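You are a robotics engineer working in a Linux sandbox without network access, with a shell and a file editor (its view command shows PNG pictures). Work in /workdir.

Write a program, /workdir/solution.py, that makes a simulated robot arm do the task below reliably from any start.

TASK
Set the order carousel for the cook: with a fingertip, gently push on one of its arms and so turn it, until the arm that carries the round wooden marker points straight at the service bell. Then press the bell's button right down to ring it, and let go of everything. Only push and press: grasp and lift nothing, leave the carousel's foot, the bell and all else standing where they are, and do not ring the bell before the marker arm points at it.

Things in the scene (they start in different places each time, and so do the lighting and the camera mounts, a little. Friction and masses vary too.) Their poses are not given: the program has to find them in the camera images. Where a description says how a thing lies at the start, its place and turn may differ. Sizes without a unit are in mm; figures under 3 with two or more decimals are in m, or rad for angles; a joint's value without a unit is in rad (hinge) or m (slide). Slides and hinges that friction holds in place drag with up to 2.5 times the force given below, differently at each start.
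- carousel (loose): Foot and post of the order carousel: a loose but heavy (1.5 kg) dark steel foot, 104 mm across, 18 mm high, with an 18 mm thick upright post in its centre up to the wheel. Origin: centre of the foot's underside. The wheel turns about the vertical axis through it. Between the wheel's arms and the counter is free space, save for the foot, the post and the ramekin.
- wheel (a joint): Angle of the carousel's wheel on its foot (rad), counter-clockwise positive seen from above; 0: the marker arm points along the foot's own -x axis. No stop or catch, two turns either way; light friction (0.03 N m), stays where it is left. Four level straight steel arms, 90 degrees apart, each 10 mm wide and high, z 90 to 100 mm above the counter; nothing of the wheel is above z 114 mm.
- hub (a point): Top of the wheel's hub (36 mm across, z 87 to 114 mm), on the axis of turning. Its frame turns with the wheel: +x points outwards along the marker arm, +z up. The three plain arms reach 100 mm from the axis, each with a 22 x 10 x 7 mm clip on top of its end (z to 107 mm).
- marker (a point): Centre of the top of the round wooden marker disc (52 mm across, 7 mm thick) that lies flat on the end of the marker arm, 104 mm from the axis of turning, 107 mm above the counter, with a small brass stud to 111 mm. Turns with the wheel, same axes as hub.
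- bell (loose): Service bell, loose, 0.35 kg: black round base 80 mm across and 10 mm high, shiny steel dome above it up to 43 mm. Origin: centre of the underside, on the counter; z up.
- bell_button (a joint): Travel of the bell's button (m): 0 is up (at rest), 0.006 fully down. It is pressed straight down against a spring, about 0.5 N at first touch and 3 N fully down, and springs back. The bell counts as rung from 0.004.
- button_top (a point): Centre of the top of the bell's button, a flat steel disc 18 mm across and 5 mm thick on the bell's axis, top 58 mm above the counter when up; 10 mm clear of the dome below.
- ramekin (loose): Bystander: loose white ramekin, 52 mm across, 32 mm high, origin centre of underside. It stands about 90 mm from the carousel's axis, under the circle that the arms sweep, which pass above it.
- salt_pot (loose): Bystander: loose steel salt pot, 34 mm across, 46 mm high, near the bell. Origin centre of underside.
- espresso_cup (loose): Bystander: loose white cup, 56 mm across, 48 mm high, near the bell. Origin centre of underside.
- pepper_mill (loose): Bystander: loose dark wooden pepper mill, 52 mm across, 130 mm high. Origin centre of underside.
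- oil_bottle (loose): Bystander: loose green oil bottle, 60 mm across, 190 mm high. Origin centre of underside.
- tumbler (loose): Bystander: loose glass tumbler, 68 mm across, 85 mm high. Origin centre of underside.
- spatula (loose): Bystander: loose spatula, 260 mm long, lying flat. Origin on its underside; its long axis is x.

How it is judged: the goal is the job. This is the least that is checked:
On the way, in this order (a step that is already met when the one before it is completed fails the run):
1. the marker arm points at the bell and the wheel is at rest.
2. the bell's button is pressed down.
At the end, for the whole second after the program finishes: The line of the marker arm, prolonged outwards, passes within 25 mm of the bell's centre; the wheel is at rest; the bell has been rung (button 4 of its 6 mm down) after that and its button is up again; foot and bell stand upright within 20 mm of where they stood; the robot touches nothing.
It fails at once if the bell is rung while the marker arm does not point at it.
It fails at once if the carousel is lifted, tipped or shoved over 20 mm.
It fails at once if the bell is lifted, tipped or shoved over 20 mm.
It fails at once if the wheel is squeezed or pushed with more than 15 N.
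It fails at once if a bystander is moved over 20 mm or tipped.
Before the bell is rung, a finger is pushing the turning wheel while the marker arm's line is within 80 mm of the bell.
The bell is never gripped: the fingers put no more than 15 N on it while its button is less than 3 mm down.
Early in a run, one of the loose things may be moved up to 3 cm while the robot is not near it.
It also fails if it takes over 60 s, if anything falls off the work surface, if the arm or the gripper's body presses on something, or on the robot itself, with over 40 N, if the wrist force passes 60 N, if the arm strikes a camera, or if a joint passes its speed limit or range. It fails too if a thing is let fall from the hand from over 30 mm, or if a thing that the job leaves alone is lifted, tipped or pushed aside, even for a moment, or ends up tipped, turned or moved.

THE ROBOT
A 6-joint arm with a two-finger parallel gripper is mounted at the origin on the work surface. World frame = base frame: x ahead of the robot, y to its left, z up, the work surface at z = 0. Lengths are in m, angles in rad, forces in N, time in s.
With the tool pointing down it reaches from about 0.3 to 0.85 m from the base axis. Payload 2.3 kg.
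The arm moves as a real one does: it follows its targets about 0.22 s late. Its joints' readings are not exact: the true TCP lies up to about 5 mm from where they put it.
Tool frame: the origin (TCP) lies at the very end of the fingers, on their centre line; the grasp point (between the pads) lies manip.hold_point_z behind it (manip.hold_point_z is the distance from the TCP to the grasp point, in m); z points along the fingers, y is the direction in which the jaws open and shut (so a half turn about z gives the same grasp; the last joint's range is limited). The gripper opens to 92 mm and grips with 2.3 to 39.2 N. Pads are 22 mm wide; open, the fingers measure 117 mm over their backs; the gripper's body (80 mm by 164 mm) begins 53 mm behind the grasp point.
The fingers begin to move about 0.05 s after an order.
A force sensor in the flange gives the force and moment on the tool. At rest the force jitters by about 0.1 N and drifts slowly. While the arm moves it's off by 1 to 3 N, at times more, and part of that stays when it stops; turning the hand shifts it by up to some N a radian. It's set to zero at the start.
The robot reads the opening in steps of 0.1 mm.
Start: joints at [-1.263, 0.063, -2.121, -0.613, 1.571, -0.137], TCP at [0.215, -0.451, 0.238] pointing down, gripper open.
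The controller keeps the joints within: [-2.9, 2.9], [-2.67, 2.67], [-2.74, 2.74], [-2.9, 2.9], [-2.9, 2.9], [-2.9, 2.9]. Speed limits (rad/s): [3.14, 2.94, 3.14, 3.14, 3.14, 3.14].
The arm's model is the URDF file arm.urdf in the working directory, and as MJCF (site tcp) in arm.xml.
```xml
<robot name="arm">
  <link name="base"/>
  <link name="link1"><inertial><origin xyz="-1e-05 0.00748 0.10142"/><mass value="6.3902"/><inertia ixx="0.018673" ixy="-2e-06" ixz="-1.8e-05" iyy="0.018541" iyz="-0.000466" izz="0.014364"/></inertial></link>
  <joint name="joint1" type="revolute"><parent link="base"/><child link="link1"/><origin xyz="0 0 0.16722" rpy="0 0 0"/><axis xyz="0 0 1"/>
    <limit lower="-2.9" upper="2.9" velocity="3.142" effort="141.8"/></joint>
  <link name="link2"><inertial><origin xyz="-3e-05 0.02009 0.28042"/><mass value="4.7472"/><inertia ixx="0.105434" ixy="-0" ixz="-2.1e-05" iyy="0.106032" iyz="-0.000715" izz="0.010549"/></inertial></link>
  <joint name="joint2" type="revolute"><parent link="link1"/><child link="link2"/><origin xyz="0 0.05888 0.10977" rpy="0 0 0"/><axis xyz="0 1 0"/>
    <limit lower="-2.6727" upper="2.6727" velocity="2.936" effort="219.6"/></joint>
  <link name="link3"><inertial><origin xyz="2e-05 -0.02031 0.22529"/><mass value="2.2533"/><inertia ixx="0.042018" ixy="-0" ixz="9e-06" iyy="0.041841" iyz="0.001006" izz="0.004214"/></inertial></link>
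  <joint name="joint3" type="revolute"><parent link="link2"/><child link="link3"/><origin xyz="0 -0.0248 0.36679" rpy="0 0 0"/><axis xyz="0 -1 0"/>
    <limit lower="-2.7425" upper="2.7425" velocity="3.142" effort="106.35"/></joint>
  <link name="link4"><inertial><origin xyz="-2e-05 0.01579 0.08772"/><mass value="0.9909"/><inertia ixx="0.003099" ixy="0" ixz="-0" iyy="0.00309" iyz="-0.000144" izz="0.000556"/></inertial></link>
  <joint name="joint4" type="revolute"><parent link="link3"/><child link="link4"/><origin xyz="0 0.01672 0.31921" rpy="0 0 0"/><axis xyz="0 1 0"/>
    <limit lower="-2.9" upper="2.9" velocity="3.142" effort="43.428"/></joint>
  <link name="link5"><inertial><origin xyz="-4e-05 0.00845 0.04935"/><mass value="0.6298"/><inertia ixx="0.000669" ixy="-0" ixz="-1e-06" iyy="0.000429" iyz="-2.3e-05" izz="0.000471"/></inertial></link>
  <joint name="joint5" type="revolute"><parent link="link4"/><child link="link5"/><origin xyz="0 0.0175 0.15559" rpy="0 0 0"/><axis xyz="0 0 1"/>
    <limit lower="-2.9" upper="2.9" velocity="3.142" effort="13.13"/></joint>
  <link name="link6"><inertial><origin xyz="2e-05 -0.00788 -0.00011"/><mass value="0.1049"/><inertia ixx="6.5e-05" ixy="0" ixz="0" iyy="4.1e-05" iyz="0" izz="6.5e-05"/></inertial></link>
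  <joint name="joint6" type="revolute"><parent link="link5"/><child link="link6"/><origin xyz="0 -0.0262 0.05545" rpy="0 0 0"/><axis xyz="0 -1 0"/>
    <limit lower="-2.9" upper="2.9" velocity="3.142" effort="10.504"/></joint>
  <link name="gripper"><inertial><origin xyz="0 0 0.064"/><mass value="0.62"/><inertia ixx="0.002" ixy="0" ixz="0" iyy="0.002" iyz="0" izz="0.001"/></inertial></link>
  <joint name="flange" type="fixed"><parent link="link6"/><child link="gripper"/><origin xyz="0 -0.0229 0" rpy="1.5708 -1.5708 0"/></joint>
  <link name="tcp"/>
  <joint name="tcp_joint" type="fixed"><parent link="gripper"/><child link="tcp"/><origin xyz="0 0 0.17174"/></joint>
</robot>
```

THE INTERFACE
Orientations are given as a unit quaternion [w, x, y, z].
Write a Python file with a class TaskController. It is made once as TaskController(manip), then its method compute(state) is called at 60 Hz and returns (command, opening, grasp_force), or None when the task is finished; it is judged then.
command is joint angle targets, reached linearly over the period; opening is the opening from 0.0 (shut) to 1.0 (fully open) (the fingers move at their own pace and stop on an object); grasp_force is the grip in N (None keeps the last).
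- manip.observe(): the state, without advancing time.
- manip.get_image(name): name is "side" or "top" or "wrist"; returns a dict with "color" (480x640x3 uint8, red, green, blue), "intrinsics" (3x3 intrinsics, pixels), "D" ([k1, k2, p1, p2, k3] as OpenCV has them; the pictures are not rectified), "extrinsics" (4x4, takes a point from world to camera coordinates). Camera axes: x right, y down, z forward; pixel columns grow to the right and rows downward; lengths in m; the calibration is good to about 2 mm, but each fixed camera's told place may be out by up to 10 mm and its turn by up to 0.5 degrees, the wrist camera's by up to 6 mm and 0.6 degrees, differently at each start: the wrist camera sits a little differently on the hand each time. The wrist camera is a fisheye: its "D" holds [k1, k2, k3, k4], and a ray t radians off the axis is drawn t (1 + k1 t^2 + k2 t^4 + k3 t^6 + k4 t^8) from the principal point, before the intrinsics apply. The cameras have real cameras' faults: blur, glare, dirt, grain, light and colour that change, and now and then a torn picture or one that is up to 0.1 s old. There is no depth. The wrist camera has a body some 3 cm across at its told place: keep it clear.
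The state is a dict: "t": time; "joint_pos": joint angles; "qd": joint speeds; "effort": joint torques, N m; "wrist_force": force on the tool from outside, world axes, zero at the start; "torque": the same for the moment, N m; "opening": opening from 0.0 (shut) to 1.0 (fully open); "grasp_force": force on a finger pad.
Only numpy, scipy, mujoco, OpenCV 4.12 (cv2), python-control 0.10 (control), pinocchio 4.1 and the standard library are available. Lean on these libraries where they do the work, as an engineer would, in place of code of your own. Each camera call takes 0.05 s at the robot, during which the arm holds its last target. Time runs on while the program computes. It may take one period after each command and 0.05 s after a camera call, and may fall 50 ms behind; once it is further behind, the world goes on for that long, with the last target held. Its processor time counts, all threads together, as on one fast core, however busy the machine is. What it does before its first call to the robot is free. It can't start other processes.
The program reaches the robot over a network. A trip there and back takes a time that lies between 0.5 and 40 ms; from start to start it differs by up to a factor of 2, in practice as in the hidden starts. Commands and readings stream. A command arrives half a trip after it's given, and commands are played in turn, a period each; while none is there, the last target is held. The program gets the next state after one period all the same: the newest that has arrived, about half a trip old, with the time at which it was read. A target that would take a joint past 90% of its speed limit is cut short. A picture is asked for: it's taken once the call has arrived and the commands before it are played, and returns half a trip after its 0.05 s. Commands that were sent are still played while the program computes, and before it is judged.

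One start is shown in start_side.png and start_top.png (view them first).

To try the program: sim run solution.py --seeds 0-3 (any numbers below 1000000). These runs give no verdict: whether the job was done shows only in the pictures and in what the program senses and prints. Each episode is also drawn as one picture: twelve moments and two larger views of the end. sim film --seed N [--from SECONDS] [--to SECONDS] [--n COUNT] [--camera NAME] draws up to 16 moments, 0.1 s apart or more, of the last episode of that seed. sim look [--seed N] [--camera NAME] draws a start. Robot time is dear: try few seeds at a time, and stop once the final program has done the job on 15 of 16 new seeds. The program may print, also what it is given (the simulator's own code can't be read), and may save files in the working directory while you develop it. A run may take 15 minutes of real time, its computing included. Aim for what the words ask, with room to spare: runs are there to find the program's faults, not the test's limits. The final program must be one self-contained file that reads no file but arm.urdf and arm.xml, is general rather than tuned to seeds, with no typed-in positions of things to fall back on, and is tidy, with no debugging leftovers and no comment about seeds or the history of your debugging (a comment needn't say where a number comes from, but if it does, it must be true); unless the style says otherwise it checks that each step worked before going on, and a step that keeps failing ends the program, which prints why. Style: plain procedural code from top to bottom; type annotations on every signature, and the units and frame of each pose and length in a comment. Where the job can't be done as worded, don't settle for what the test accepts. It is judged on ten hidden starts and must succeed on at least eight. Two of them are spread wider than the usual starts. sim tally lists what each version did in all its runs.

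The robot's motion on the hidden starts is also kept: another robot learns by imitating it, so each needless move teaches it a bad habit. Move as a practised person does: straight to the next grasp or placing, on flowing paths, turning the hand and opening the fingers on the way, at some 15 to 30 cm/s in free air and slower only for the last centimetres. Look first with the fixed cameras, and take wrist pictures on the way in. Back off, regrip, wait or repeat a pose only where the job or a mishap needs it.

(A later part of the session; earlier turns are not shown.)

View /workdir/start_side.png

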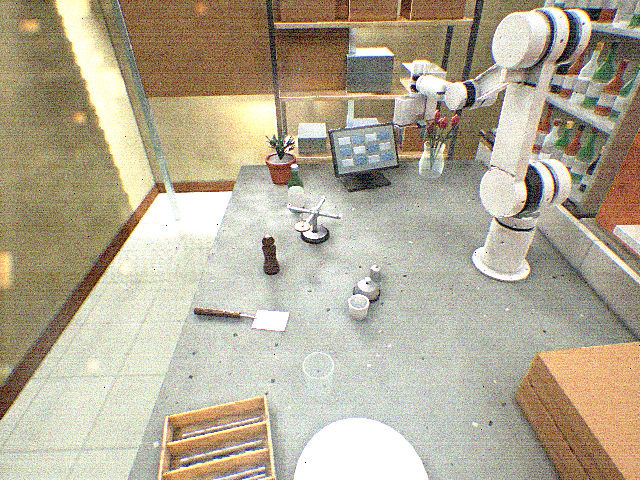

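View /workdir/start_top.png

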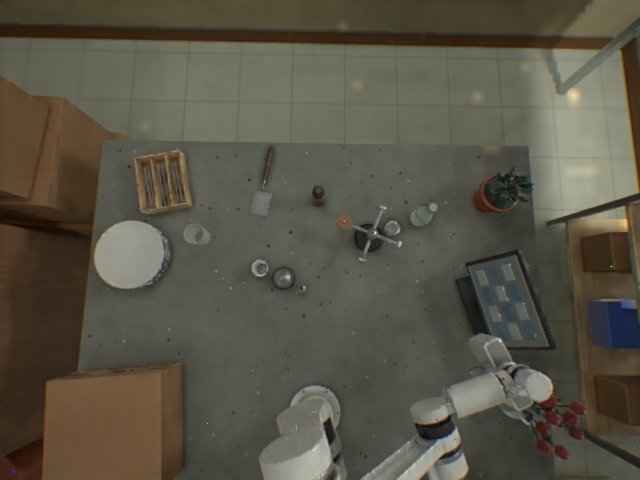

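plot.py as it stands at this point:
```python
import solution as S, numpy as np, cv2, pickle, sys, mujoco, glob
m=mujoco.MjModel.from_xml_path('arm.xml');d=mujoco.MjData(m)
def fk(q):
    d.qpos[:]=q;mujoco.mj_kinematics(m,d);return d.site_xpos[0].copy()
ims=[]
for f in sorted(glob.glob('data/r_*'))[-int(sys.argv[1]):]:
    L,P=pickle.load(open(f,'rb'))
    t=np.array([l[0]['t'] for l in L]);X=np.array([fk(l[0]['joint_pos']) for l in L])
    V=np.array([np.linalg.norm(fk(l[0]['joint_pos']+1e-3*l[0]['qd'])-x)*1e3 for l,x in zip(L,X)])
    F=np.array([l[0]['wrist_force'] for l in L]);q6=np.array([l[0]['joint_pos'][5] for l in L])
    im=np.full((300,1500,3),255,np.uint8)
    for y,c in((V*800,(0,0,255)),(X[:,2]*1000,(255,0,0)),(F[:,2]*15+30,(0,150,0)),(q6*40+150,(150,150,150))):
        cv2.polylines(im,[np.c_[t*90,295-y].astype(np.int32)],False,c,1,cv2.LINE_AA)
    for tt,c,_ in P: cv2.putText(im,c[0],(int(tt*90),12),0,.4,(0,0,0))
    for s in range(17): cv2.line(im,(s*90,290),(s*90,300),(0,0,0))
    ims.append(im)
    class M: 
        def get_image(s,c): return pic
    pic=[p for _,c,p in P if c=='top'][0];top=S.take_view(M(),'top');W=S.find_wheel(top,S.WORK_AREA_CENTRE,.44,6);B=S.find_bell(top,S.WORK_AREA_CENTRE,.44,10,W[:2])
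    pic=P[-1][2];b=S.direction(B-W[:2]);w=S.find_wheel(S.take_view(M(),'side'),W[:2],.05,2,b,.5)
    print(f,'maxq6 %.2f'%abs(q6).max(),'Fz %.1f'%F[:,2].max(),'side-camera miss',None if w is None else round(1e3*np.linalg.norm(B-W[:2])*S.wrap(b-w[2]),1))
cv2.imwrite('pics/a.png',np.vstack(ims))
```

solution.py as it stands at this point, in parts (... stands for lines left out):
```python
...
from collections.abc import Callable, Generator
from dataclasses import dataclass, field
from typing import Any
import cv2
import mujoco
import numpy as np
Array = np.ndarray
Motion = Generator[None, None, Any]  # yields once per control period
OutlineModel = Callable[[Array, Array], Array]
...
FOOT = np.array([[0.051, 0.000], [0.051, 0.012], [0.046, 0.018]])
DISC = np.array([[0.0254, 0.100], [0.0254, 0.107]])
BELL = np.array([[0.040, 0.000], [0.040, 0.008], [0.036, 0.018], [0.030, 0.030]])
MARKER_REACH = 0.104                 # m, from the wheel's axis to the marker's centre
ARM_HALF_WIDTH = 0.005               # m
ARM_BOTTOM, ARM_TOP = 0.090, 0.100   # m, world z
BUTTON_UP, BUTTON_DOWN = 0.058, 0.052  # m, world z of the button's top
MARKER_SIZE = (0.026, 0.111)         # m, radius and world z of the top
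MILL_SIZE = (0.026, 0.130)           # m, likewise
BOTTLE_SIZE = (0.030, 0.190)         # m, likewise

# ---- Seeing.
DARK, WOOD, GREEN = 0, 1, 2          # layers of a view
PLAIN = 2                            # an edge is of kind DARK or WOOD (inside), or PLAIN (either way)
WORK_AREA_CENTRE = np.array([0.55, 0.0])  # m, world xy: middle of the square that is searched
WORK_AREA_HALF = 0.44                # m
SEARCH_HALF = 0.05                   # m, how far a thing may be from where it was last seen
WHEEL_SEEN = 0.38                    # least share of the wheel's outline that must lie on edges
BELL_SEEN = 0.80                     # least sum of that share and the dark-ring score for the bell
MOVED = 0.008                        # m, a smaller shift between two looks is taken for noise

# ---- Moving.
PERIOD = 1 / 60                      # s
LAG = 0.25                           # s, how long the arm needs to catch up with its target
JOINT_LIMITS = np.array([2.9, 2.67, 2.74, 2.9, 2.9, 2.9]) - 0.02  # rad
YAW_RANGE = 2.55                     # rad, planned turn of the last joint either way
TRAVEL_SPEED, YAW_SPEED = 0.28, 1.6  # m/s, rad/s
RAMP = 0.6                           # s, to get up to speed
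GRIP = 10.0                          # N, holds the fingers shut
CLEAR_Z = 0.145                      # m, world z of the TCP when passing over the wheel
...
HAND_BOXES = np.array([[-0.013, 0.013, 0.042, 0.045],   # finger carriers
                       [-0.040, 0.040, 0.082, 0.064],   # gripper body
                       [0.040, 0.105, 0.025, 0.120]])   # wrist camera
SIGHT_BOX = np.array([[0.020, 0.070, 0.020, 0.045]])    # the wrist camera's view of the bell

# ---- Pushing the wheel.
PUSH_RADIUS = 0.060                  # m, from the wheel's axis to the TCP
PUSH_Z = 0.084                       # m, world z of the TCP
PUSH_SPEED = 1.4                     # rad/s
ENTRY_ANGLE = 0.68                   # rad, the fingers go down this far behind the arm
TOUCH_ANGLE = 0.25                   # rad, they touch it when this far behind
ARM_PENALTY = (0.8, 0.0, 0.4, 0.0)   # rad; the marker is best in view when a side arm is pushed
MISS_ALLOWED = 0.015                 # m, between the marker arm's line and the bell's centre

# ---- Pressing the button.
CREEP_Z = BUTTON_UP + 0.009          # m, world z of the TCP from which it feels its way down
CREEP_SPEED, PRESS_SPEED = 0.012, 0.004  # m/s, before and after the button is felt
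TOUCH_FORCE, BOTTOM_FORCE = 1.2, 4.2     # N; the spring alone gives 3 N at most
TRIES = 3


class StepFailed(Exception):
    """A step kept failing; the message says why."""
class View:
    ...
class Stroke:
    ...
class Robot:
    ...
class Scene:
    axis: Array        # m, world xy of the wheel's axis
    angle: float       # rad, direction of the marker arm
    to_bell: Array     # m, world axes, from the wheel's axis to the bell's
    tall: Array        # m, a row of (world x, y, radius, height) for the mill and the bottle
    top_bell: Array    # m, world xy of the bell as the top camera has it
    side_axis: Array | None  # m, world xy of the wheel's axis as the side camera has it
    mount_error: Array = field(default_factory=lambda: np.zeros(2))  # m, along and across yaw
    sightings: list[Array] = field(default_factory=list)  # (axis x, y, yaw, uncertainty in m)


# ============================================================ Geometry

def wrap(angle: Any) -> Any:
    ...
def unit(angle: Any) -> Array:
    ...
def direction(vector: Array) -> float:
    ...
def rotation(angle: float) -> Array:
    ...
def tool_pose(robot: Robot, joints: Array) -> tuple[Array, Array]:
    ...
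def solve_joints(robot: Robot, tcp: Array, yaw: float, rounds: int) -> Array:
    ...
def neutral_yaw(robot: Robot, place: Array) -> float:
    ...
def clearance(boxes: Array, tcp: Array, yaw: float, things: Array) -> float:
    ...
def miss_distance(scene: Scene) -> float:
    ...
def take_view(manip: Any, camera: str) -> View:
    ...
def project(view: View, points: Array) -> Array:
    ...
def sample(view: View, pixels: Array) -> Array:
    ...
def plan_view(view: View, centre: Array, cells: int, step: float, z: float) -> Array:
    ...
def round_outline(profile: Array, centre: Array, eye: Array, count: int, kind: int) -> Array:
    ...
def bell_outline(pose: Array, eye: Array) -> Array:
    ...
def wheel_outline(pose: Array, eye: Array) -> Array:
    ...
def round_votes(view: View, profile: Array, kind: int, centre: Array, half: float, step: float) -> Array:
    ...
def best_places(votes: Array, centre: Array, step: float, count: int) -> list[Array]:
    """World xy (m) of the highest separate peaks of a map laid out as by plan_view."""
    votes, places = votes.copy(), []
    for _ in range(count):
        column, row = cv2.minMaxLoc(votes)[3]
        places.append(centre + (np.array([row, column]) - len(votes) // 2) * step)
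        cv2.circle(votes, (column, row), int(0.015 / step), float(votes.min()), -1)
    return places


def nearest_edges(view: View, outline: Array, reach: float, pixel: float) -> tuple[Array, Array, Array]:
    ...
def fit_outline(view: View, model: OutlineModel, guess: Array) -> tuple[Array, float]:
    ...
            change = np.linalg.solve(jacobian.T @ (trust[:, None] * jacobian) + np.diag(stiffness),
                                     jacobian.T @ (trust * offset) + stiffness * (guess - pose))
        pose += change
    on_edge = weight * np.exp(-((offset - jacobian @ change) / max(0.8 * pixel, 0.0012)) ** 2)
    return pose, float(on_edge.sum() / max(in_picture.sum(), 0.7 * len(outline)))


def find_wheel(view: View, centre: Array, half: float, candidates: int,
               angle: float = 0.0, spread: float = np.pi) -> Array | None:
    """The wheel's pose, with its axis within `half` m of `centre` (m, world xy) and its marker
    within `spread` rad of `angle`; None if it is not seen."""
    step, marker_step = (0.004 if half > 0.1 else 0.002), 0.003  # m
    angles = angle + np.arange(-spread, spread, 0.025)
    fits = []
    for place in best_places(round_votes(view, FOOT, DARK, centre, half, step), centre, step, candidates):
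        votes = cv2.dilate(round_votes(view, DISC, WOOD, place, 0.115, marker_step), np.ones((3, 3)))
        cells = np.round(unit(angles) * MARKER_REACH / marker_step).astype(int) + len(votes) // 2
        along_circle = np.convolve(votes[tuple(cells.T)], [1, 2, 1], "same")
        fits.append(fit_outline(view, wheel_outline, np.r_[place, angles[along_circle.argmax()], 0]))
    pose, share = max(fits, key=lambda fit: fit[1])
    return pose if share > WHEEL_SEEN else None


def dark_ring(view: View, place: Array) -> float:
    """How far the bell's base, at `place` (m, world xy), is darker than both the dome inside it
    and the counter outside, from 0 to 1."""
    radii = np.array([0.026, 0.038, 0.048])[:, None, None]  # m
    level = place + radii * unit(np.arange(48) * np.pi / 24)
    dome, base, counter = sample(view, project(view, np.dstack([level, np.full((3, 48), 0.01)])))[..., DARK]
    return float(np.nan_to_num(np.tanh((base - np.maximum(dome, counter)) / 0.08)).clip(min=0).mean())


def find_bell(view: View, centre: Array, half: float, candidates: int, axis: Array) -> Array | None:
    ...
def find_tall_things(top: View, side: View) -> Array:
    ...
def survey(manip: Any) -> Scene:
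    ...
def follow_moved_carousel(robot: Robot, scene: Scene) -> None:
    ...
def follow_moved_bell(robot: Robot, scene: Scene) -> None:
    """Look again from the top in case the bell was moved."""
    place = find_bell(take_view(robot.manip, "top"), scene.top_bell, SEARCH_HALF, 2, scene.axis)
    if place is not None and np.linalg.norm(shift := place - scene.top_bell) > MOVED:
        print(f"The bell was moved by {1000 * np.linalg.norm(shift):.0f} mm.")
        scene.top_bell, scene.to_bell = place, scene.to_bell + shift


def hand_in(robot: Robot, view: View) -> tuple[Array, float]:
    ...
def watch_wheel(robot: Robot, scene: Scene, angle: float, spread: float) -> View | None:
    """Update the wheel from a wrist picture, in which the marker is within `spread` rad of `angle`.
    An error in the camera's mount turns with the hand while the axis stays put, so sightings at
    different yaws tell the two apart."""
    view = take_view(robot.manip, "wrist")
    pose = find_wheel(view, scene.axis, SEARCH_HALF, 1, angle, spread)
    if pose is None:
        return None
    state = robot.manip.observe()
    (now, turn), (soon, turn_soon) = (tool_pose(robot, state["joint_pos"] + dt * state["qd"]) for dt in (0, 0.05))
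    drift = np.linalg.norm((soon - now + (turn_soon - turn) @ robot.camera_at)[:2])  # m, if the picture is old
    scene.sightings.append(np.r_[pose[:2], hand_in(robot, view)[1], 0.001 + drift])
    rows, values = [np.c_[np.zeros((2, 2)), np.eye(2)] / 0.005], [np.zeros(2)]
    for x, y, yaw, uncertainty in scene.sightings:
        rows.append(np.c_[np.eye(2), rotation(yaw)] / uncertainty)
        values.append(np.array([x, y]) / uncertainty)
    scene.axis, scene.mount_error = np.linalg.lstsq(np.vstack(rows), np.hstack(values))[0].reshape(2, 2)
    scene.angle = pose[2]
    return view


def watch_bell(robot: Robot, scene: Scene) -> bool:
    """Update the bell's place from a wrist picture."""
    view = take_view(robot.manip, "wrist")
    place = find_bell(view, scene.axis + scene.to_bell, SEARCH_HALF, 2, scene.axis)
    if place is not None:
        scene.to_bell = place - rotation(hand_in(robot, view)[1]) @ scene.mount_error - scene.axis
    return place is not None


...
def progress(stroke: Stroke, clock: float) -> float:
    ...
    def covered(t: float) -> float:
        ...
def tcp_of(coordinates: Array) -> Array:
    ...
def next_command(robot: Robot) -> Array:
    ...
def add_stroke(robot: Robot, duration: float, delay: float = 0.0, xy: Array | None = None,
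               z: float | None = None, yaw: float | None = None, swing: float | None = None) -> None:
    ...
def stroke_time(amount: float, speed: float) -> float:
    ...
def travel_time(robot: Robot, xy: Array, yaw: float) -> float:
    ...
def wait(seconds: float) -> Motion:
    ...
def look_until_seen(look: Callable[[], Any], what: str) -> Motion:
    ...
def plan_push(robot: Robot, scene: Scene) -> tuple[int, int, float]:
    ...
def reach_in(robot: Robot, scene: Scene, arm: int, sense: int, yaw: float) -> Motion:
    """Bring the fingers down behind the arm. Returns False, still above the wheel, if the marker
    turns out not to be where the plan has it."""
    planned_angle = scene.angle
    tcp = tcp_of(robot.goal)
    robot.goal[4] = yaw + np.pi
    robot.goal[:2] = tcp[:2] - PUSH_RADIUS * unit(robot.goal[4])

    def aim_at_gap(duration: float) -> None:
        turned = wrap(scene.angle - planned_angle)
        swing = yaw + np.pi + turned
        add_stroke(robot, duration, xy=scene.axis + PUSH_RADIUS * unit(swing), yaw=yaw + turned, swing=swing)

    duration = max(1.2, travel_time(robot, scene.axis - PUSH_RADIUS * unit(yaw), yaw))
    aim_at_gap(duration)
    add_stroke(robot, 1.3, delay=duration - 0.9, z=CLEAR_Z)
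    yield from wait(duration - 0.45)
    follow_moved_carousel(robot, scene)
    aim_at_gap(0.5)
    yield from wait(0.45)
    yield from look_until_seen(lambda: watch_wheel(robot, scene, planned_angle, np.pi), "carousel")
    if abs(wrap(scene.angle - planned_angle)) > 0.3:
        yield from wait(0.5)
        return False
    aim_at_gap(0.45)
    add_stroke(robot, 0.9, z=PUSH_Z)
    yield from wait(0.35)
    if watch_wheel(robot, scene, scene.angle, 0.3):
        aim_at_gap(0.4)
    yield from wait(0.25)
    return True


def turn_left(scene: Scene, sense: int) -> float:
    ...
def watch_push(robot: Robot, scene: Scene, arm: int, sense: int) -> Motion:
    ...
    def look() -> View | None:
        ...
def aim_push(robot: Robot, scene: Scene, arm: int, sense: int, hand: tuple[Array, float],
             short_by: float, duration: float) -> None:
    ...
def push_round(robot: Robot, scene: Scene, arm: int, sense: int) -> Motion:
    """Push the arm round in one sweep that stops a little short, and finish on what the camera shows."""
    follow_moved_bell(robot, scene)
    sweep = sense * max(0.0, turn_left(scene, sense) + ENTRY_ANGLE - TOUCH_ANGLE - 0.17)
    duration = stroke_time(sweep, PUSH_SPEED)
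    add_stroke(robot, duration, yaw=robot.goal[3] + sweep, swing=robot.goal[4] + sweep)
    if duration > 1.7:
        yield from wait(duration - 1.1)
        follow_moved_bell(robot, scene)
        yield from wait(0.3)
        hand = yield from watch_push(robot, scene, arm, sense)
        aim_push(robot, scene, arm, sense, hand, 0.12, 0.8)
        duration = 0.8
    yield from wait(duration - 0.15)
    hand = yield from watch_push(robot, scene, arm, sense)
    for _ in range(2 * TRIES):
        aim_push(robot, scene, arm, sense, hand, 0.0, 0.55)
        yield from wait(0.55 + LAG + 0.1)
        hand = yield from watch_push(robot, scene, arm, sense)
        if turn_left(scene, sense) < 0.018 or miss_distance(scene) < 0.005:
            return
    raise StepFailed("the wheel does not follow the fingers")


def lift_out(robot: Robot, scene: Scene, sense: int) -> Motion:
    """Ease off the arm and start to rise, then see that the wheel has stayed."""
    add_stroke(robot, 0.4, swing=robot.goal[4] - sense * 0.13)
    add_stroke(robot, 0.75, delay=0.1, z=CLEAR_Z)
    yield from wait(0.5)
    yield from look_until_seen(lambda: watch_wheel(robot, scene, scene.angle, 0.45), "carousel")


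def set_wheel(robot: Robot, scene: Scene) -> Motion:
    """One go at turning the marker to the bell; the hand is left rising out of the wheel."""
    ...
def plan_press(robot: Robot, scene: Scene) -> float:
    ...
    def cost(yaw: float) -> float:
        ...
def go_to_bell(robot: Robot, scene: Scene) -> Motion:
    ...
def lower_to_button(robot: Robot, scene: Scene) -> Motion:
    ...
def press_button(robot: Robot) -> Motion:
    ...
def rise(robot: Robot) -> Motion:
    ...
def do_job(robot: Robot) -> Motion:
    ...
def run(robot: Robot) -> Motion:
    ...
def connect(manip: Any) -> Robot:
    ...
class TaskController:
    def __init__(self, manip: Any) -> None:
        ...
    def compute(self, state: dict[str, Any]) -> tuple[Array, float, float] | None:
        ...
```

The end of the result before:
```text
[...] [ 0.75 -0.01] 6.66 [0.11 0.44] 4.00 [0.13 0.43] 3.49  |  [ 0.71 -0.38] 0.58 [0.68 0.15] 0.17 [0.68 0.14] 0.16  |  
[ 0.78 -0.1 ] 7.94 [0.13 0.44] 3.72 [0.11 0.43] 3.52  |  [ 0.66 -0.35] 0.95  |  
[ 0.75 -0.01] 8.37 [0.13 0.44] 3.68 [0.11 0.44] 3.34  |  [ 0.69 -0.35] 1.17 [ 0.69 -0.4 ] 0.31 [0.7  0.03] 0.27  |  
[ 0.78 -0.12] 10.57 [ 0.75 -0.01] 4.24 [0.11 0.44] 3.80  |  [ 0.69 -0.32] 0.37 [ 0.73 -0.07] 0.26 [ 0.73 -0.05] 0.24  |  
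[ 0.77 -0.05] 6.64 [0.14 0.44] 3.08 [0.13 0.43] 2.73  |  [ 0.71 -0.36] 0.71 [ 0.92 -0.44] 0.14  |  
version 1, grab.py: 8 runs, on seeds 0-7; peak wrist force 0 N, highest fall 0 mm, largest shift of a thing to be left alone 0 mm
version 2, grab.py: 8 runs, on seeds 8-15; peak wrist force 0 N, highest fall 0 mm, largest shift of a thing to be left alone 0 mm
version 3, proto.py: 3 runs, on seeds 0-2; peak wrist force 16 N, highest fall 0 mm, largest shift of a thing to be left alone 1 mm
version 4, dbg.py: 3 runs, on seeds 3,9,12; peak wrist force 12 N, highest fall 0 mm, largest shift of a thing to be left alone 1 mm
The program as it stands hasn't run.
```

```bash
cd /workdir; python - <<'E'
s=open('solution.py').read()
def R(a,b):
    global s
    assert s.count(a)==1,a
    s=s.replace(a,b)
R("np.array([0.55, 0.0])","np.array([0.62, 0.0])")
R("WORK_AREA_HALF = 0.44 ","WORK_AREA_HALF = 0.42 ")
R("0.012, 0.004  #","0.012, 0.003  #")
R("1.2, 4.2 ","1.2, 4.0 ")
R("aim_push(robot, scene, arm, sense, hand, 0.0, 0.55)","aim_push(robot, scene, arm, sense, hand, -TRAILING, 0.55)")
R("ARM_PENALTY = ","TRAILING = 0.007                     # rad, by which the hand comes to rest short of its target\nARM_PENALTY = ")
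open('solution.py','w').write(s)
E
mk(){ cat solution.py dbg_tail.py > $1.py; cat >> $1.py <<E
_sv=survey
def survey(m):
    sc=_sv(m);n=rotation(np.pi/2)@sc.to_bell/np.linalg.norm(sc.to_bell)*.03
    sg=np.sign(wrap(direction(sc.to_bell)-sc.angle))
    $2
    return sc
E
}
mk fa 'sc.axis=sc.axis+n;sc.side_axis=sc.side_axis+n;sc.to_bell=sc.to_bell-n'
mk fb 'sc.top_bell=sc.top_bell+sg*n;sc.to_bell=sc.to_bell+sg*n'
mk fc 'sc.to_bell=sc.to_bell+sg*n'
mk fd 'sc.to_bell=sc.to_bell-sg*n;sc.angle+=np.pi/2;sc.side_axis=None;sc.axis=sc.axis+n'
sim run fa.py --seeds 16; sim run fb.py --seeds 17; sim run fc.py --seeds 18;sim run fd.py --seeds 19; python plot.py 4
```

View /workdir/pics/a.png

```text
seed 16: ran (14.02 s, 0.06 s of it while the program computed)
  peaks (forces smoothed over 0.04 s; joint_speed as a share of its limit): {'wrist_N': 7.47, 'joint_speed': 0.51}
  printed:
    plan (2, 1, np.float64(-1.9527579377608661)) axis [ 547.4 -154.3] dist 319 turn 152
    The carousel was moved by 30 mm.
    2.66 wheel q0.69 obs [ 587.5 -143.     3.8] ax [ 587.5 -143. ] m [0. 0.] err deg 157.51 miss 318.2 behind 0.025 r 37.1 z 188
    3.06 wheel q0.76 obs [ 587.2 -143.     4.5] ax [ 587.3 -143. ] m [0. 0.] err deg 157.61 miss 318.2 behind 0.600 r 47.4 z 150
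    5.42 wheel q0.73 obs [ 579.5 -147.4    5.7] ax [ 584.2 -147.3] m [-4.1  0.5] err deg 72.39 miss 303.3 behind 0.248 r 56.9 z 84
    6.12 wheel q0.77 obs [ 581.1 -151.4    5.6] ax [ 584.2 -147.6] m [-4.4  0.7] err deg 15.48 miss 85.0 behind 0.282 r 54.6 z 84
    7.08 wheel q0.79 obs [ 582.3 -152.1    5.7] ax [ 584.3 -147.8] m [-4.6  0.7] err deg 0.14 miss 0.8 behind 0.276 r 55.0 z 84
    7.63 wheel q0.77 obs [ 582.3 -152.1    5.9] ax [ 584.3 -147.8] m [-4.6  0.7] err deg -0.13 miss 0.7 behind 0.399 r 54.7 z 91
    press yaw 1.29 from 1.29
    9.66 bell True q0.79 shift [-2.3 -2.8] miss 1.3 z 142
    10.06 bell True q0.65 shift [-0.2 -0.4] miss 1.4 z 127
    Rang the bell; the marker arm's line passes 1 mm from it.
    data/r_1799221869516064681.pkl
seed 16 drawn, picture: /workdir/pics/film_23_16.png
1 run
seed 17: ran (15.01 s, 0.07 s of it while the program computed)
  peaks (forces smoothed over 0.04 s; joint_speed as a share of its limit): {'wrist_N': 9.18, 'joint_speed': 0.49}
  printed:
    plan (1, 1, np.float64(-0.5435617609952965)) axis [548.5 201.8] dist 350 turn 164
    3.53 wheel q0.73 obs [559.7 195.2   5.7] ax [559.7 195.2] m [-0. -0.] err deg 164.92 miss 350.3 behind 0.538 r 73.3 z 186
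    3.93 wheel q0.76 obs [559.7 195.4   6.2] ax [559.7 195.3] m [0. 0.] err deg 164.97 miss 350.3 behind 0.667 r 70.3 z 149
    The bell was moved by 30 mm.
    6.33 wheel q0.66 obs [558.  197.9   5.4] ax [558.2 196.2] m [1.5 0.1] err deg 64.52 miss 315.1 behind 0.263 r 60.0 z 84
    7.03 wheel q0.73 obs [556.5 197.3   5.3] ax [558.  196.2] m [1.7 0.2] err deg 17.38 miss 104.3 behind 0.250 r 61.4 z 84
    7.99 wheel q0.73 obs [556.2 196.8   5.5] ax [557.9 196.1] m [1.8 0.2] err deg 0.09 miss 0.5 behind 0.246 r 61.5 z 84
    8.54 wheel q0.73 obs [556.4 196.8   5.7] ax [557.9 196.1] m [1.8 0.2] err deg -0.19 miss 1.1 behind 0.339 r 60.5 z 91
    press yaw 2.32 from 2.67
    10.43 bell True q0.74 shift [ 4.6 -5. ] miss 4.5 z 143
    10.83 bell True q0.71 shift [0.  0.1] miss 4.5 z 126
    Rang the bell; the marker arm's line passes 4 mm from it.
    data/r_1799221913676531174.pkl
seed 17 drawn, picture: /workdir/pics/film_24_17.png
1 run
seed 18: ran (28.33 s, 0.05 s of it while the program computed)
  peaks (forces smoothed over 0.04 s; joint_speed as a share of its limit): {'wrist_N': 8.01, 'joint_speed': 0.46}
  printed:
    plan (1, 1, np.float64(-1.5440467239444575)) axis [ 526.5 -158.6] dist 436 turn 41
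    2.56 wheel q0.69 obs [ 525.  -156.9    6.6] ax [ 525.  -156.9] m [ 0. -0.] err deg 41.55 miss 289.2 behind 0.588 r 52.2 z 187
    2.97 wheel q0.74 obs [ 524.9 -156.9    7. ] ax [ 524.9 -156.9] m [ 0. -0.] err deg 41.58 miss 289.4 behind 0.694 r 58.4 z 150
    4.48 wheel q0.41 obs [ 525.1 -152.6   -0.7] ax [ 521.3 -154.8] m [1.9 3.6] err deg 22.88 miss 169.5 behind 0.201 r 56.1 z 84
    5.45 wheel q0.71 obs [ 521.4 -161.6    6.6] ax [ 526.2 -160.8] m [-4.4 -0.6] err deg 3.54 miss 26.9 behind 0.207 r 63.0 z 84
    6.41 wheel q0.71 obs [ 521.3 -161.9    6.3] ax [ 526.7 -161.4] m [-5.1 -1. ] err deg -0.48 miss 3.6 behind 0.215 r 63.7 z 84
    6.97 wheel q0.40 obs [ 525.3 -157.7   -0.8] ax [ 526.6 -160.6] m [-4.4 -1. ] err deg -3.87 miss 29.4 behind 0.351 r 64.7 z 90
    plan (1, -1, np.float64(0.6019996476787519)) axis [ 526.6 -160.6] dist 436 turn -4
    9.09 wheel q0.71 obs [ 523.  -165.7    5.4] ax [ 527.  -161.1] m [-4.9 -0.9] err deg -0.70 miss 5.3 behind -0.665 r 57.8 z 146
    9.50 wheel q0.73 obs [ 523.3 -165.9    5.6] ax [ 527.3 -161.4] m [-5.4 -0.9] err deg -0.55 miss 4.2 behind -0.717 r 59.5 z 144
    10.41 wheel q0.74 obs [ 522.6 -165.3    6.4] ax [ 527.4 -161.5] m [-5.5 -0.9] err deg -0.43 miss 3.3 behind -0.555 r 60.1 z 84
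    11.37 wheel q0.74 obs [ 521.9 -164.2    6.4] ax [ 527.5 -161.6] m [-5.7 -1. ] err deg -0.52 miss 4.0 behind -0.315 r 60.1 z 84
    11.93 wheel q0.75 obs [ 522.  -164.2    6.3] ax [ 527.5 -161.7] m [-5.7 -1. ] err deg -0.50 miss 3.8 behind -0.404 r 60.1 z 91
    press yaw 0.17 from 0.17
    14.31 bell True q0.74 shift [25.2 -5.1] miss 29.5 z 142
    plan (1, -1, np.float64(0.5433287153105726)) axis [ 527.5 -161.7] dist 435 turn -4
    17.53 wheel q0.70 obs [ 522.7 -165.9    4.8] ax [ 527.5 -161.7] m [-5.7 -1. ] err deg -4.02 miss 30.5 behind -0.541 r 54.4 z 146
    17.94 wheel q0.72 obs [ 523.1 -165.7    5.5] ax [ 527.6 -161.7] m [-5.7 -1. ] err deg -3.95 miss 30.0 behind -0.678 r 59.3 z 143
    18.91 wheel q0.76 obs [ 522.5 -165.1    6.4] ax [ 527.6 -161.7] m [-5.8 -1. ] err deg -3.79 miss 28.8 behind -0.516 r 60.5 z 84
    19.88 wheel q0.73 obs [ 521.7 -163.9    6.3] ax [ 527.6 -161.8] m [-5.8 -1. ] err deg -1.96 miss 14.9 behind -0.293 r 60.6 z 84
    20.83 wheel q0.71 obs [ 521.7 -163.6    6.4] ax [ 527.6 -161.8] m [-5.8 -1. ] err deg 0.37 miss 2.8 behind -0.294 r 60.6 z 84
    21.40 wheel q0.75 obs [ 521.9 -163.7    6.5] ax [ 527.6 -161.8] m [-5.8 -1. ] err deg 0.38 miss 2.9 behind -0.383 r 60.7 z 91
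    press yaw 0.06 from 0.06
    23.76 bell True q0.66 shift [-0.7  0.9] miss 3.7 z 143
    24.17 bell True q0.65 shift [-0.1 -0.1] miss 3.8 z 128
    Rang the bell; the marker arm's line passes 4 mm from it.
    data/r_1799221984357317700.pkl
seed 18 drawn, picture: /workdir/pics/film_25_18.png
1 run
seed 19: ran (22.46 s, 0.07 s of it while the program computed)
  peaks (forces smoothed over 0.04 s; joint_speed as a share of its limit): {'wrist_N': 8.4, 'joint_speed': 0.56}
  printed:
    plan (3, -1, np.float64(0.3792954048484416)) axis [ 542.6 -139.1] dist 233 turn -142
    2.25 wheel q0.60 obs [ 563.  -138.3    3. ] ax [ 563.  -138.3] m [ 0. -0.] err deg -52.34 miss 184.6 behind -0.650 r 87.7 z 189
    plan (3, -1, np.float64(-1.1911381941531693)) axis [ 563.  -138.3] dist 233 turn -52
    5.19 wheel q0.68 obs [ 567.3 -136.6    2.6] ax [ 566.3 -138.8] m [-1.6  1.7] err deg -51.93 miss 183.6 behind 0.776 r 59.9 z 144
    5.61 wheel q0.69 obs [ 567.5 -136.6    2.8] ax [ 566.4 -138.9] m [-1.7  1.7] err deg -51.93 miss 183.6 behind -0.727 r 61.2 z 142
    7.26 wheel q0.65 obs [ 569.3 -138.8    3.3] ax [ 566.5 -139.2] m [-2.   1.9] err deg -16.16 miss 64.9 behind -0.306 r 61.0 z 84
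    8.22 wheel q0.67 obs [ 568.9 -139.9    3.6] ax [ 566.2 -139.3] m [-1.9  2.1] err deg -0.50 miss 2.0 behind -0.295 r 61.3 z 84
    8.78 wheel q0.67 obs [ 568.8 -140.     3.6] ax [ 566.2 -139.3] m [-1.9  2.2] err deg -0.25 miss 1.0 behind -0.387 r 60.4 z 91
    press yaw -2.50 from -2.50
    10.25 bell True q0.65 shift [31.7  5.3] miss 32.5 z 143
    plan (3, -1, np.float64(-2.1001694730943066)) axis [ 566.2 -139.3] dist 229 turn -8
    12.43 wheel q0.64 obs [ 569.1 -138.8    4. ] ax [ 566.2 -139.3] m [-1.9  2.2] err deg -8.55 miss 34.1 behind 0.768 r 65.3 z 145
    12.84 wheel q0.66 obs [ 568.7 -138.9    4. ] ax [ 566.1 -139.3] m [-1.9  2.1] err deg -8.10 miss 32.3 behind -0.690 r 60.6 z 143
    13.90 wheel q0.64 obs [ 569.2 -139.1    3.6] ax [ 566.2 -139.3] m [-1.9  2.1] err deg -8.49 miss 33.9 behind -0.426 r 59.6 z 84
    14.86 wheel q0.68 obs [ 568.9 -140.1    3.2] ax [ 566.2 -139.3] m [-1.9  2.1] err deg -1.52 miss 6.1 behind -0.301 r 59.7 z 84
    15.82 wheel q0.70 obs [ 568.9 -140.4    3.3] ax [ 566.1 -139.3] m [-1.9  2.1] err deg 0.34 miss 1.4 behind -0.302 r 59.7 z 84
    16.38 wheel q0.71 obs [ 568.6 -140.3    3.2] ax [ 566.1 -139.3] m [-1.9  2.2] err deg 0.37 miss 1.5 behind -0.398 r 58.8 z 90
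    press yaw -2.64 from -2.64
    17.85 bell True q0.63 shift [-0.4  0.4] miss 1.8 z 143
    18.26 bell True q0.64 shift [ 0.  -0.3] miss 1.9 z 127
    Rang the bell; the marker arm's line passes 2 mm from it.
    data/r_1799222037633361999.pkl
seed 19 drawn, picture: /workdir/pics/film_26_19.png
1 run
data/r_1799221869516064681.pkl maxq6 1.74 Fz 7.7 side-camera miss None
data/r_1799221913676531174.pkl maxq6 2.76 Fz 9.2 side-camera miss -5.1
data/r_1799221984357317700.pkl maxq6 1.24 Fz 7.8 side-camera miss None
data/r_1799222037633361999.pkl maxq6 2.67 Fz 8.4 side-camera miss 5.2
```

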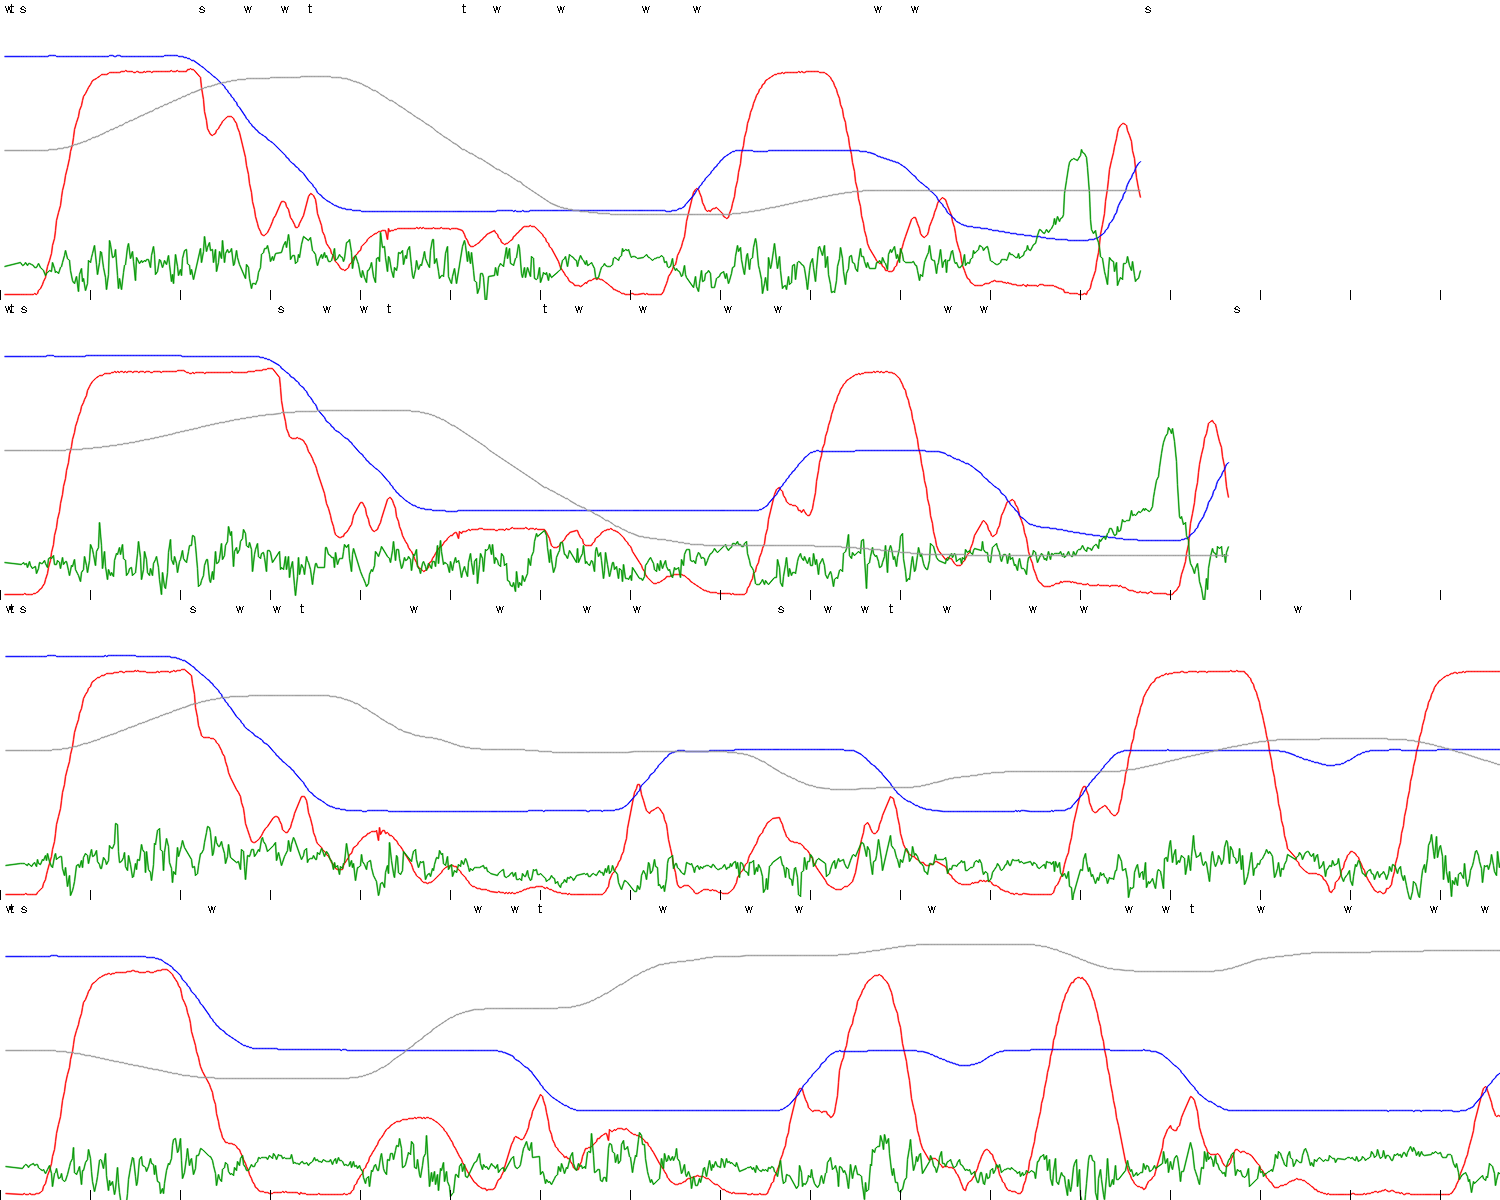

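```bash
cd /workdir; cat > t3.py <<'E'
import solution as S, numpy as np, cv2, pickle,glob
np.set_printoptions(precision=4,suppress=True,linewidth=220)
L,P=pickle.load(open('data/r_1799221984357317700.pkl','rb'))
class M:
    def __init__(s,p): s.p=p
    def get_image(s,c): return s.p
of=S.fit_outline;rec=[]
def f(v,m,g): r=of(v,m,g);rec.append((g,)+r);return r
S.fit_outline=f;ims=[]
for t,c,p in P:
    if c=='wrist' and 4<t<7.5:
        v=S.take_view(M(p),c);S.find_wheel(v,np.array([.525,-.157]),.05,1,1.3,.6);print(t,*rec[-1])
        im=p['color'][...,::-1].copy()
        for pose,col in((rec[-1][0],(255,0,0)),(rec[-1][1],(0,0,255))):
            o=S.wheel_outline(pose,v.eye)
            for q in S.project(v,o[:,:3]+[0,0,pose[3]]): cv2.circle(im,tuple(map(int,q.round())),1,col,-1)
        ims.append(im)
cv2.imwrite('pics/a.png',np.vstack([np.hstack(ims[:2]),np.hstack(ims[2:4])]))
E
python t3.py
```

View /workdir/pics/a.png

```text
4.55 [ 0.527 -0.153  1.05   0.   ] [ 0.5251 -0.1526  1.0256 -0.0008] 0.41139929419166615
5.5083 [ 0.521 -0.163  1.35   0.   ] [ 0.5214 -0.1616  1.3632  0.0066] 0.7019579159389521
6.475 [ 0.521 -0.163  1.45   0.   ] [ 0.5213 -0.1619  1.4336  0.0063] 0.7151496619654583
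7.0333 [ 0.521 -0.163  1.45   0.   ] [ 0.5212 -0.162   1.4338  0.0062] 0.6889292893546302
```

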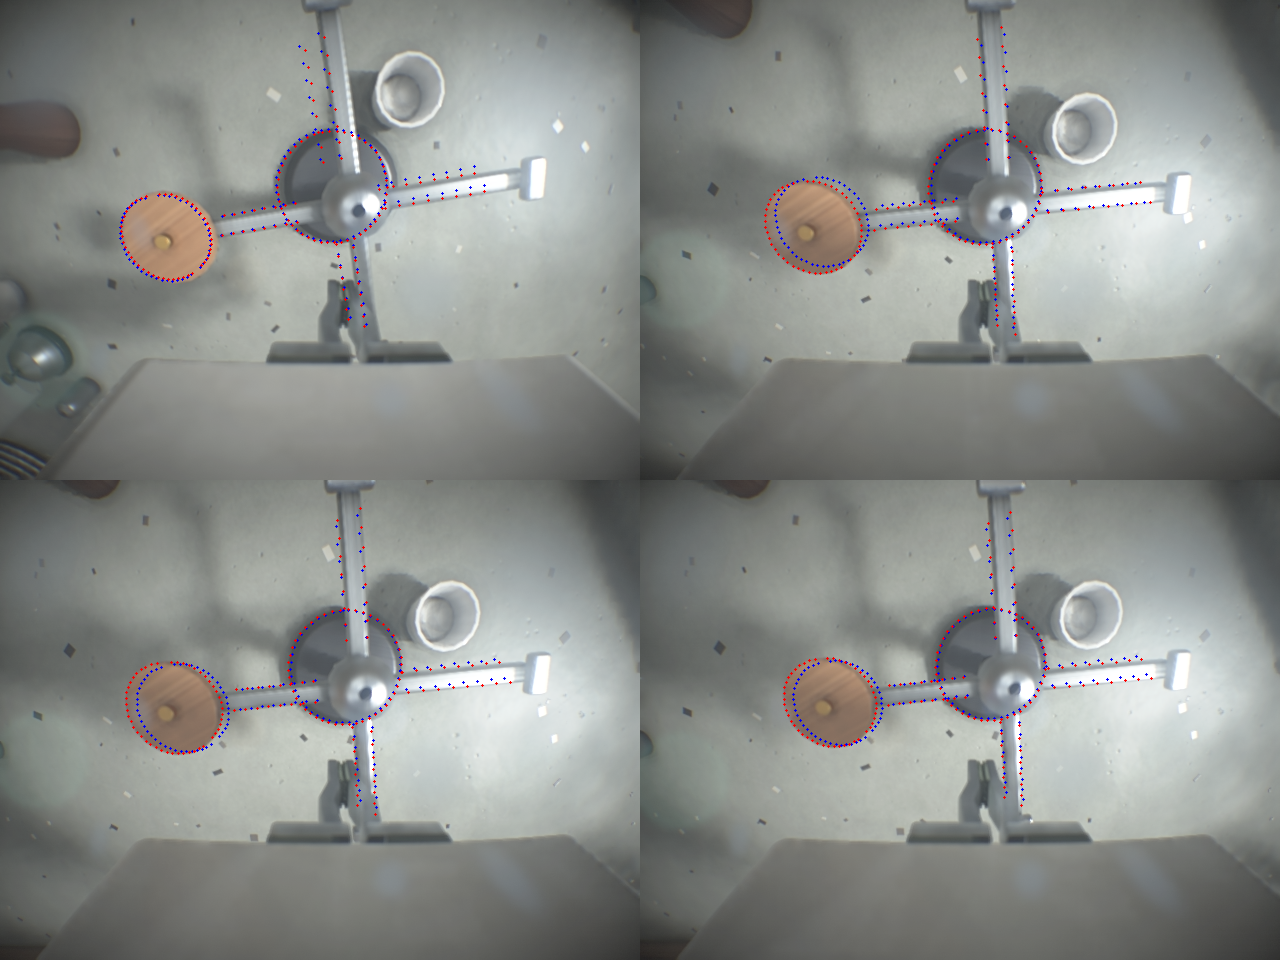

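```bash
cd /workdir; python - <<'E'
s=open('solution.py').read()
def R(a,b):
    global s
    assert s.count(a)==1,a
    s=s.replace(a,b)
R("WHEEL_SEEN = 0.38                    # least share of the wheel's outline that must lie on edges\n",
"WHEEL_SEEN = 0.42                    # least share of the wheel's outline that must lie on edges\nWHEEL_SURE = 0.62                    # with this share, no other candidate need be tried\n")
R("int(0.015 / step), float","4, float")
a=s.index("def find_wheel(");b=s.index("def dark_ring")
s=s[:a]+'''def find_wheel(view: View, centre: Array, half: float, candidates: int,
               angle: float = 0.0, spread: float = np.pi, lift: float = 0.0) -> Array | None:
    """The wheel's pose, with its axis at or within `half` m of `centre` (m, world xy) and its
    marker within `spread` rad of `angle`; None if it is not seen."""
    step, marker_step = (0.004 if half > 0.1 else 0.002), 0.003  # m
    angles = angle + np.arange(-spread, spread, 0.025)
    best, best_share = None, WHEEL_SEEN
    places = best_places(round_votes(view, FOOT, DARK, centre, half, step), centre, step, candidates)
    for place in [places[0], centre, *places[1:]]:
        votes = cv2.dilate(round_votes(view, DISC, WOOD, place, 0.115, marker_step), np.ones((3, 3)))
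        cells = np.round(unit(angles) * MARKER_REACH / marker_step).astype(int) + len(votes) // 2
        along_circle = np.convolve(votes[tuple(cells.T)], [1, 2, 1], "same")
        pose, share = fit_outline(view, wheel_outline, np.r_[place, angles[along_circle.argmax()], lift])
        if share > best_share:
            best, best_share = pose, share
        if share > WHEEL_SURE:
            break
    return best


'''+s[b:]
R('''    pose = find_wheel(view, scene.axis, SEARCH_HALF, 1, angle, spread)
''','''    yaw = hand_in(robot, view)[1]
    pose = find_wheel(view, scene.axis + rotation(yaw) @ scene.mount_error, SEARCH_HALF, 3, angle, spread, scene.lift)
''')
R("np.r_[pose[:2], hand_in(robot, view)[1], 0.001 + drift]","np.r_[pose[:2], yaw, 0.001 + drift]")
R('''    for x, y, yaw, uncertainty in scene.sightings:
        rows.append(np.c_[np.eye(2), rotation(yaw)] / uncertainty)''','''    for x, y, yaw_then, uncertainty in scene.sightings:
        rows.append(np.c_[np.eye(2), rotation(yaw_then)] / uncertainty)''')
R("    scene.angle = pose[2]\n","    scene.angle, scene.lift = pose[2:]\n")
R("    mount_error: Array =","    lift: float = 0.0  # m, how much higher than it is the wheel seems to the wrist camera\n    mount_error: Array =")
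R("scene.axis + scene.to_bell, SEARCH_HALF, 2, scene.axis)","scene.axis + scene.to_bell, SEARCH_HALF, 4, scene.axis)")
R("scene.top_bell, SEARCH_HALF, 2, scene.axis)","scene.top_bell, SEARCH_HALF, 3, scene.axis)")
R('''    yield from wait(0.5)
    yield from look_until_seen(lambda: watch_wheel(robot, scene, scene.angle, 0.45), "carousel")
''','''    yield from wait(0.5)
    for _ in range(2):  # one bad picture is no reason to go back in
        yield from look_until_seen(lambda: watch_wheel(robot, scene, scene.angle, 0.45), "carousel")
        if miss_distance(scene) < MISS_ALLOWED / 2:
            return
        yield from wait(0.1)
''')
open('solution.py','w').write(s)
E
sed -i 's/q%.2f.%(r.state\[.t.\],Q\[-1\]\[1\])/&/' dbg_tail.py
cat > t3.py <<'E'
import solution as S, numpy as np, cv2, pickle,glob,time
cv2.setNumThreads(1)
np.set_printoptions(precision=1,suppress=True,linewidth=220)
class M:
    def __init__(s,p): s.p=p
    def get_image(s,c): return s.p
of=S.fit_outline;rec=[]
def f(v,m,g): r=of(v,m,g);rec.append(r[1]);return r
S.fit_outline=f;rng=np.random.default_rng(0)
for fn in sorted(glob.glob('data/r_*')):
    L,P=pickle.load(open(fn,'rb'))
    top=S.take_view(M(P[1][2]),'top');W=S.find_wheel(top,S.WORK_AREA_CENTRE,.42,6);B=S.find_bell(top,S.WORK_AREA_CENTRE,.42,10,W[:2]);out=[]
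    for t,c,p in P[1:]:
        if c!='wrist': continue
        v=S.take_view(M(p),c);R=[];T=[];Q=[]
        wheel=np.linalg.norm(v.eye[:2]-W[:2])<.07
        for k in range(10):
            rec.clear();t0=time.process_time();d=rng.uniform(-.02,.02,2)
            r=S.find_wheel(v,W[:2]+d,.05,3) if wheel else S.find_bell(v,B+d,.05,4,W[:2]);T.append(time.process_time()-t0);Q.append(max(rec))
            if r is not None: R.append(np.r_[r[:2]*1e3,np.degrees(r[2]%6.2832) if wheel else 0])
        out.append('%s%d q%.2f %.1fmm %.1fd %dms'%('W' if wheel else 'B',len(R),min(Q),np.ptp(R,axis=0)[:2].max() if R else -1,np.ptp(R,axis=0)[2] if R else -1,max(T)*1e3))
    print(' | '.join(out))
E
python t3.py
```

```text
W10 q0.68 0.0mm 0.0d 32ms | W10 q0.70 0.1mm 0.0d 37ms | W10 q0.74 0.0mm 0.0d 36ms | W10 q0.81 0.0mm 0.0d 36ms | W10 q0.79 0.0mm 0.0d 38ms | B10 q0.73 0.1mm 0.0d 49ms | B10 q0.65 0.0mm 0.0d 42ms
W10 q0.63 0.1mm 0.0d 37ms | W10 q0.66 0.0mm 0.0d 36ms | W10 q0.69 0.1mm 0.0d 38ms | W10 q0.76 0.0mm 0.0d 37ms | W10 q0.72 0.0mm 0.0d 36ms | W10 q0.71 0.0mm 0.0d 39ms | B10 q0.50 0.1mm 0.0d 45ms | B10 q0.42 0.0mm 0.0d 45ms
W10 q0.61 0.3mm 0.4d 110ms | W10 q0.65 0.0mm 0.0d 36ms | W10 q0.64 0.0mm 0.0d 38ms | W10 q0.62 0.1mm 0.0d 37ms | W10 q0.62 0.2mm 0.0d 85ms | W10 q0.64 0.0mm 0.0d 38ms | B10 q0.72 0.0mm 0.0d 47ms | B10 q0.68 0.0mm 0.0d 46ms
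W10 q0.69 0.1mm 0.0d 35ms | W10 q0.75 0.0mm 0.0d 27ms | W10 q0.72 0.0mm 0.0d 32ms | W10 q0.77 0.0mm 0.0d 31ms | W10 q0.79 0.0mm 0.0d 28ms | W10 q0.77 0.0mm 0.0d 29ms | B10 q0.78 0.1mm 0.0d 42ms | B10 q0.64 0.1mm 0.0d 43ms
W10 q0.73 0.0mm 0.0d 36ms | W10 q0.76 0.0mm 0.0d 35ms | W10 q0.66 0.0mm 0.0d 38ms | W10 q0.73 0.0mm 0.0d 41ms | W10 q0.73 0.0mm 0.0d 39ms | W10 q0.73 0.0mm 0.0d 42ms | B10 q0.74 0.1mm 0.0d 50ms | B10 q0.71 0.1mm 0.0d 49ms
W10 q0.69 0.0mm 0.0d 33ms | W10 q0.74 0.0mm 0.0d 34ms | W10 q0.68 0.1mm 0.0d 96ms | W10 q0.70 0.1mm 0.0d 40ms | W10 q0.71 0.0mm 0.0d 41ms | W10 q0.69 0.0mm 0.0d 95ms | W10 q0.70 0.0mm 0.0d 38ms | W10 q0.73 0.0mm 0.0d 39ms | W10 q0.73 0.0mm 0.0d 28ms | W10 q0.73 0.0mm 0.0d 28ms | W10 q0.75 0.0mm 0.0d 64ms | B10 q0.74 0.0mm 0.0d 42ms | W10 q0.70 0.0mm 0.0d 28ms | W10 q0.71 0.0mm 0.0d 33ms | W10 q0.74 0.0mm 0.0d 36ms | W10 q0.72 0.0mm 0.0d 29ms | W10 q0.71 0.0mm 0.0d 55ms | W10 q0.74 0.1mm 0.0d 61ms | B10 q0.66 0.0mm 0.0d 35ms | B10 q0.66 0.1mm 0.0d 35ms
W10 q0.60 0.0mm 0.0d 76ms | W10 q0.67 0.0mm 0.0d 32ms | W10 q0.68 0.0mm 0.0d 34ms | W10 q0.65 0.0mm 0.0d 35ms | W10 q0.67 0.0mm 0.0d 31ms | W10 q0.67 0.0mm 0.0d 33ms | B10 q0.64 0.1mm 0.0d 44ms | W10 q0.63 0.1mm 0.1d 31ms | W10 q0.66 0.0mm 0.0d 29ms | W10 q0.64 0.1mm 0.1d 38ms | W10 q0.67 0.0mm 0.0d 39ms | W10 q0.68 0.0mm 0.0d 39ms | W10 q0.71 0.1mm 0.0d 44ms | B10 q0.63 0.1mm 0.0d 48ms | B10 q0.64 0.1mm 0.0d 46ms
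```

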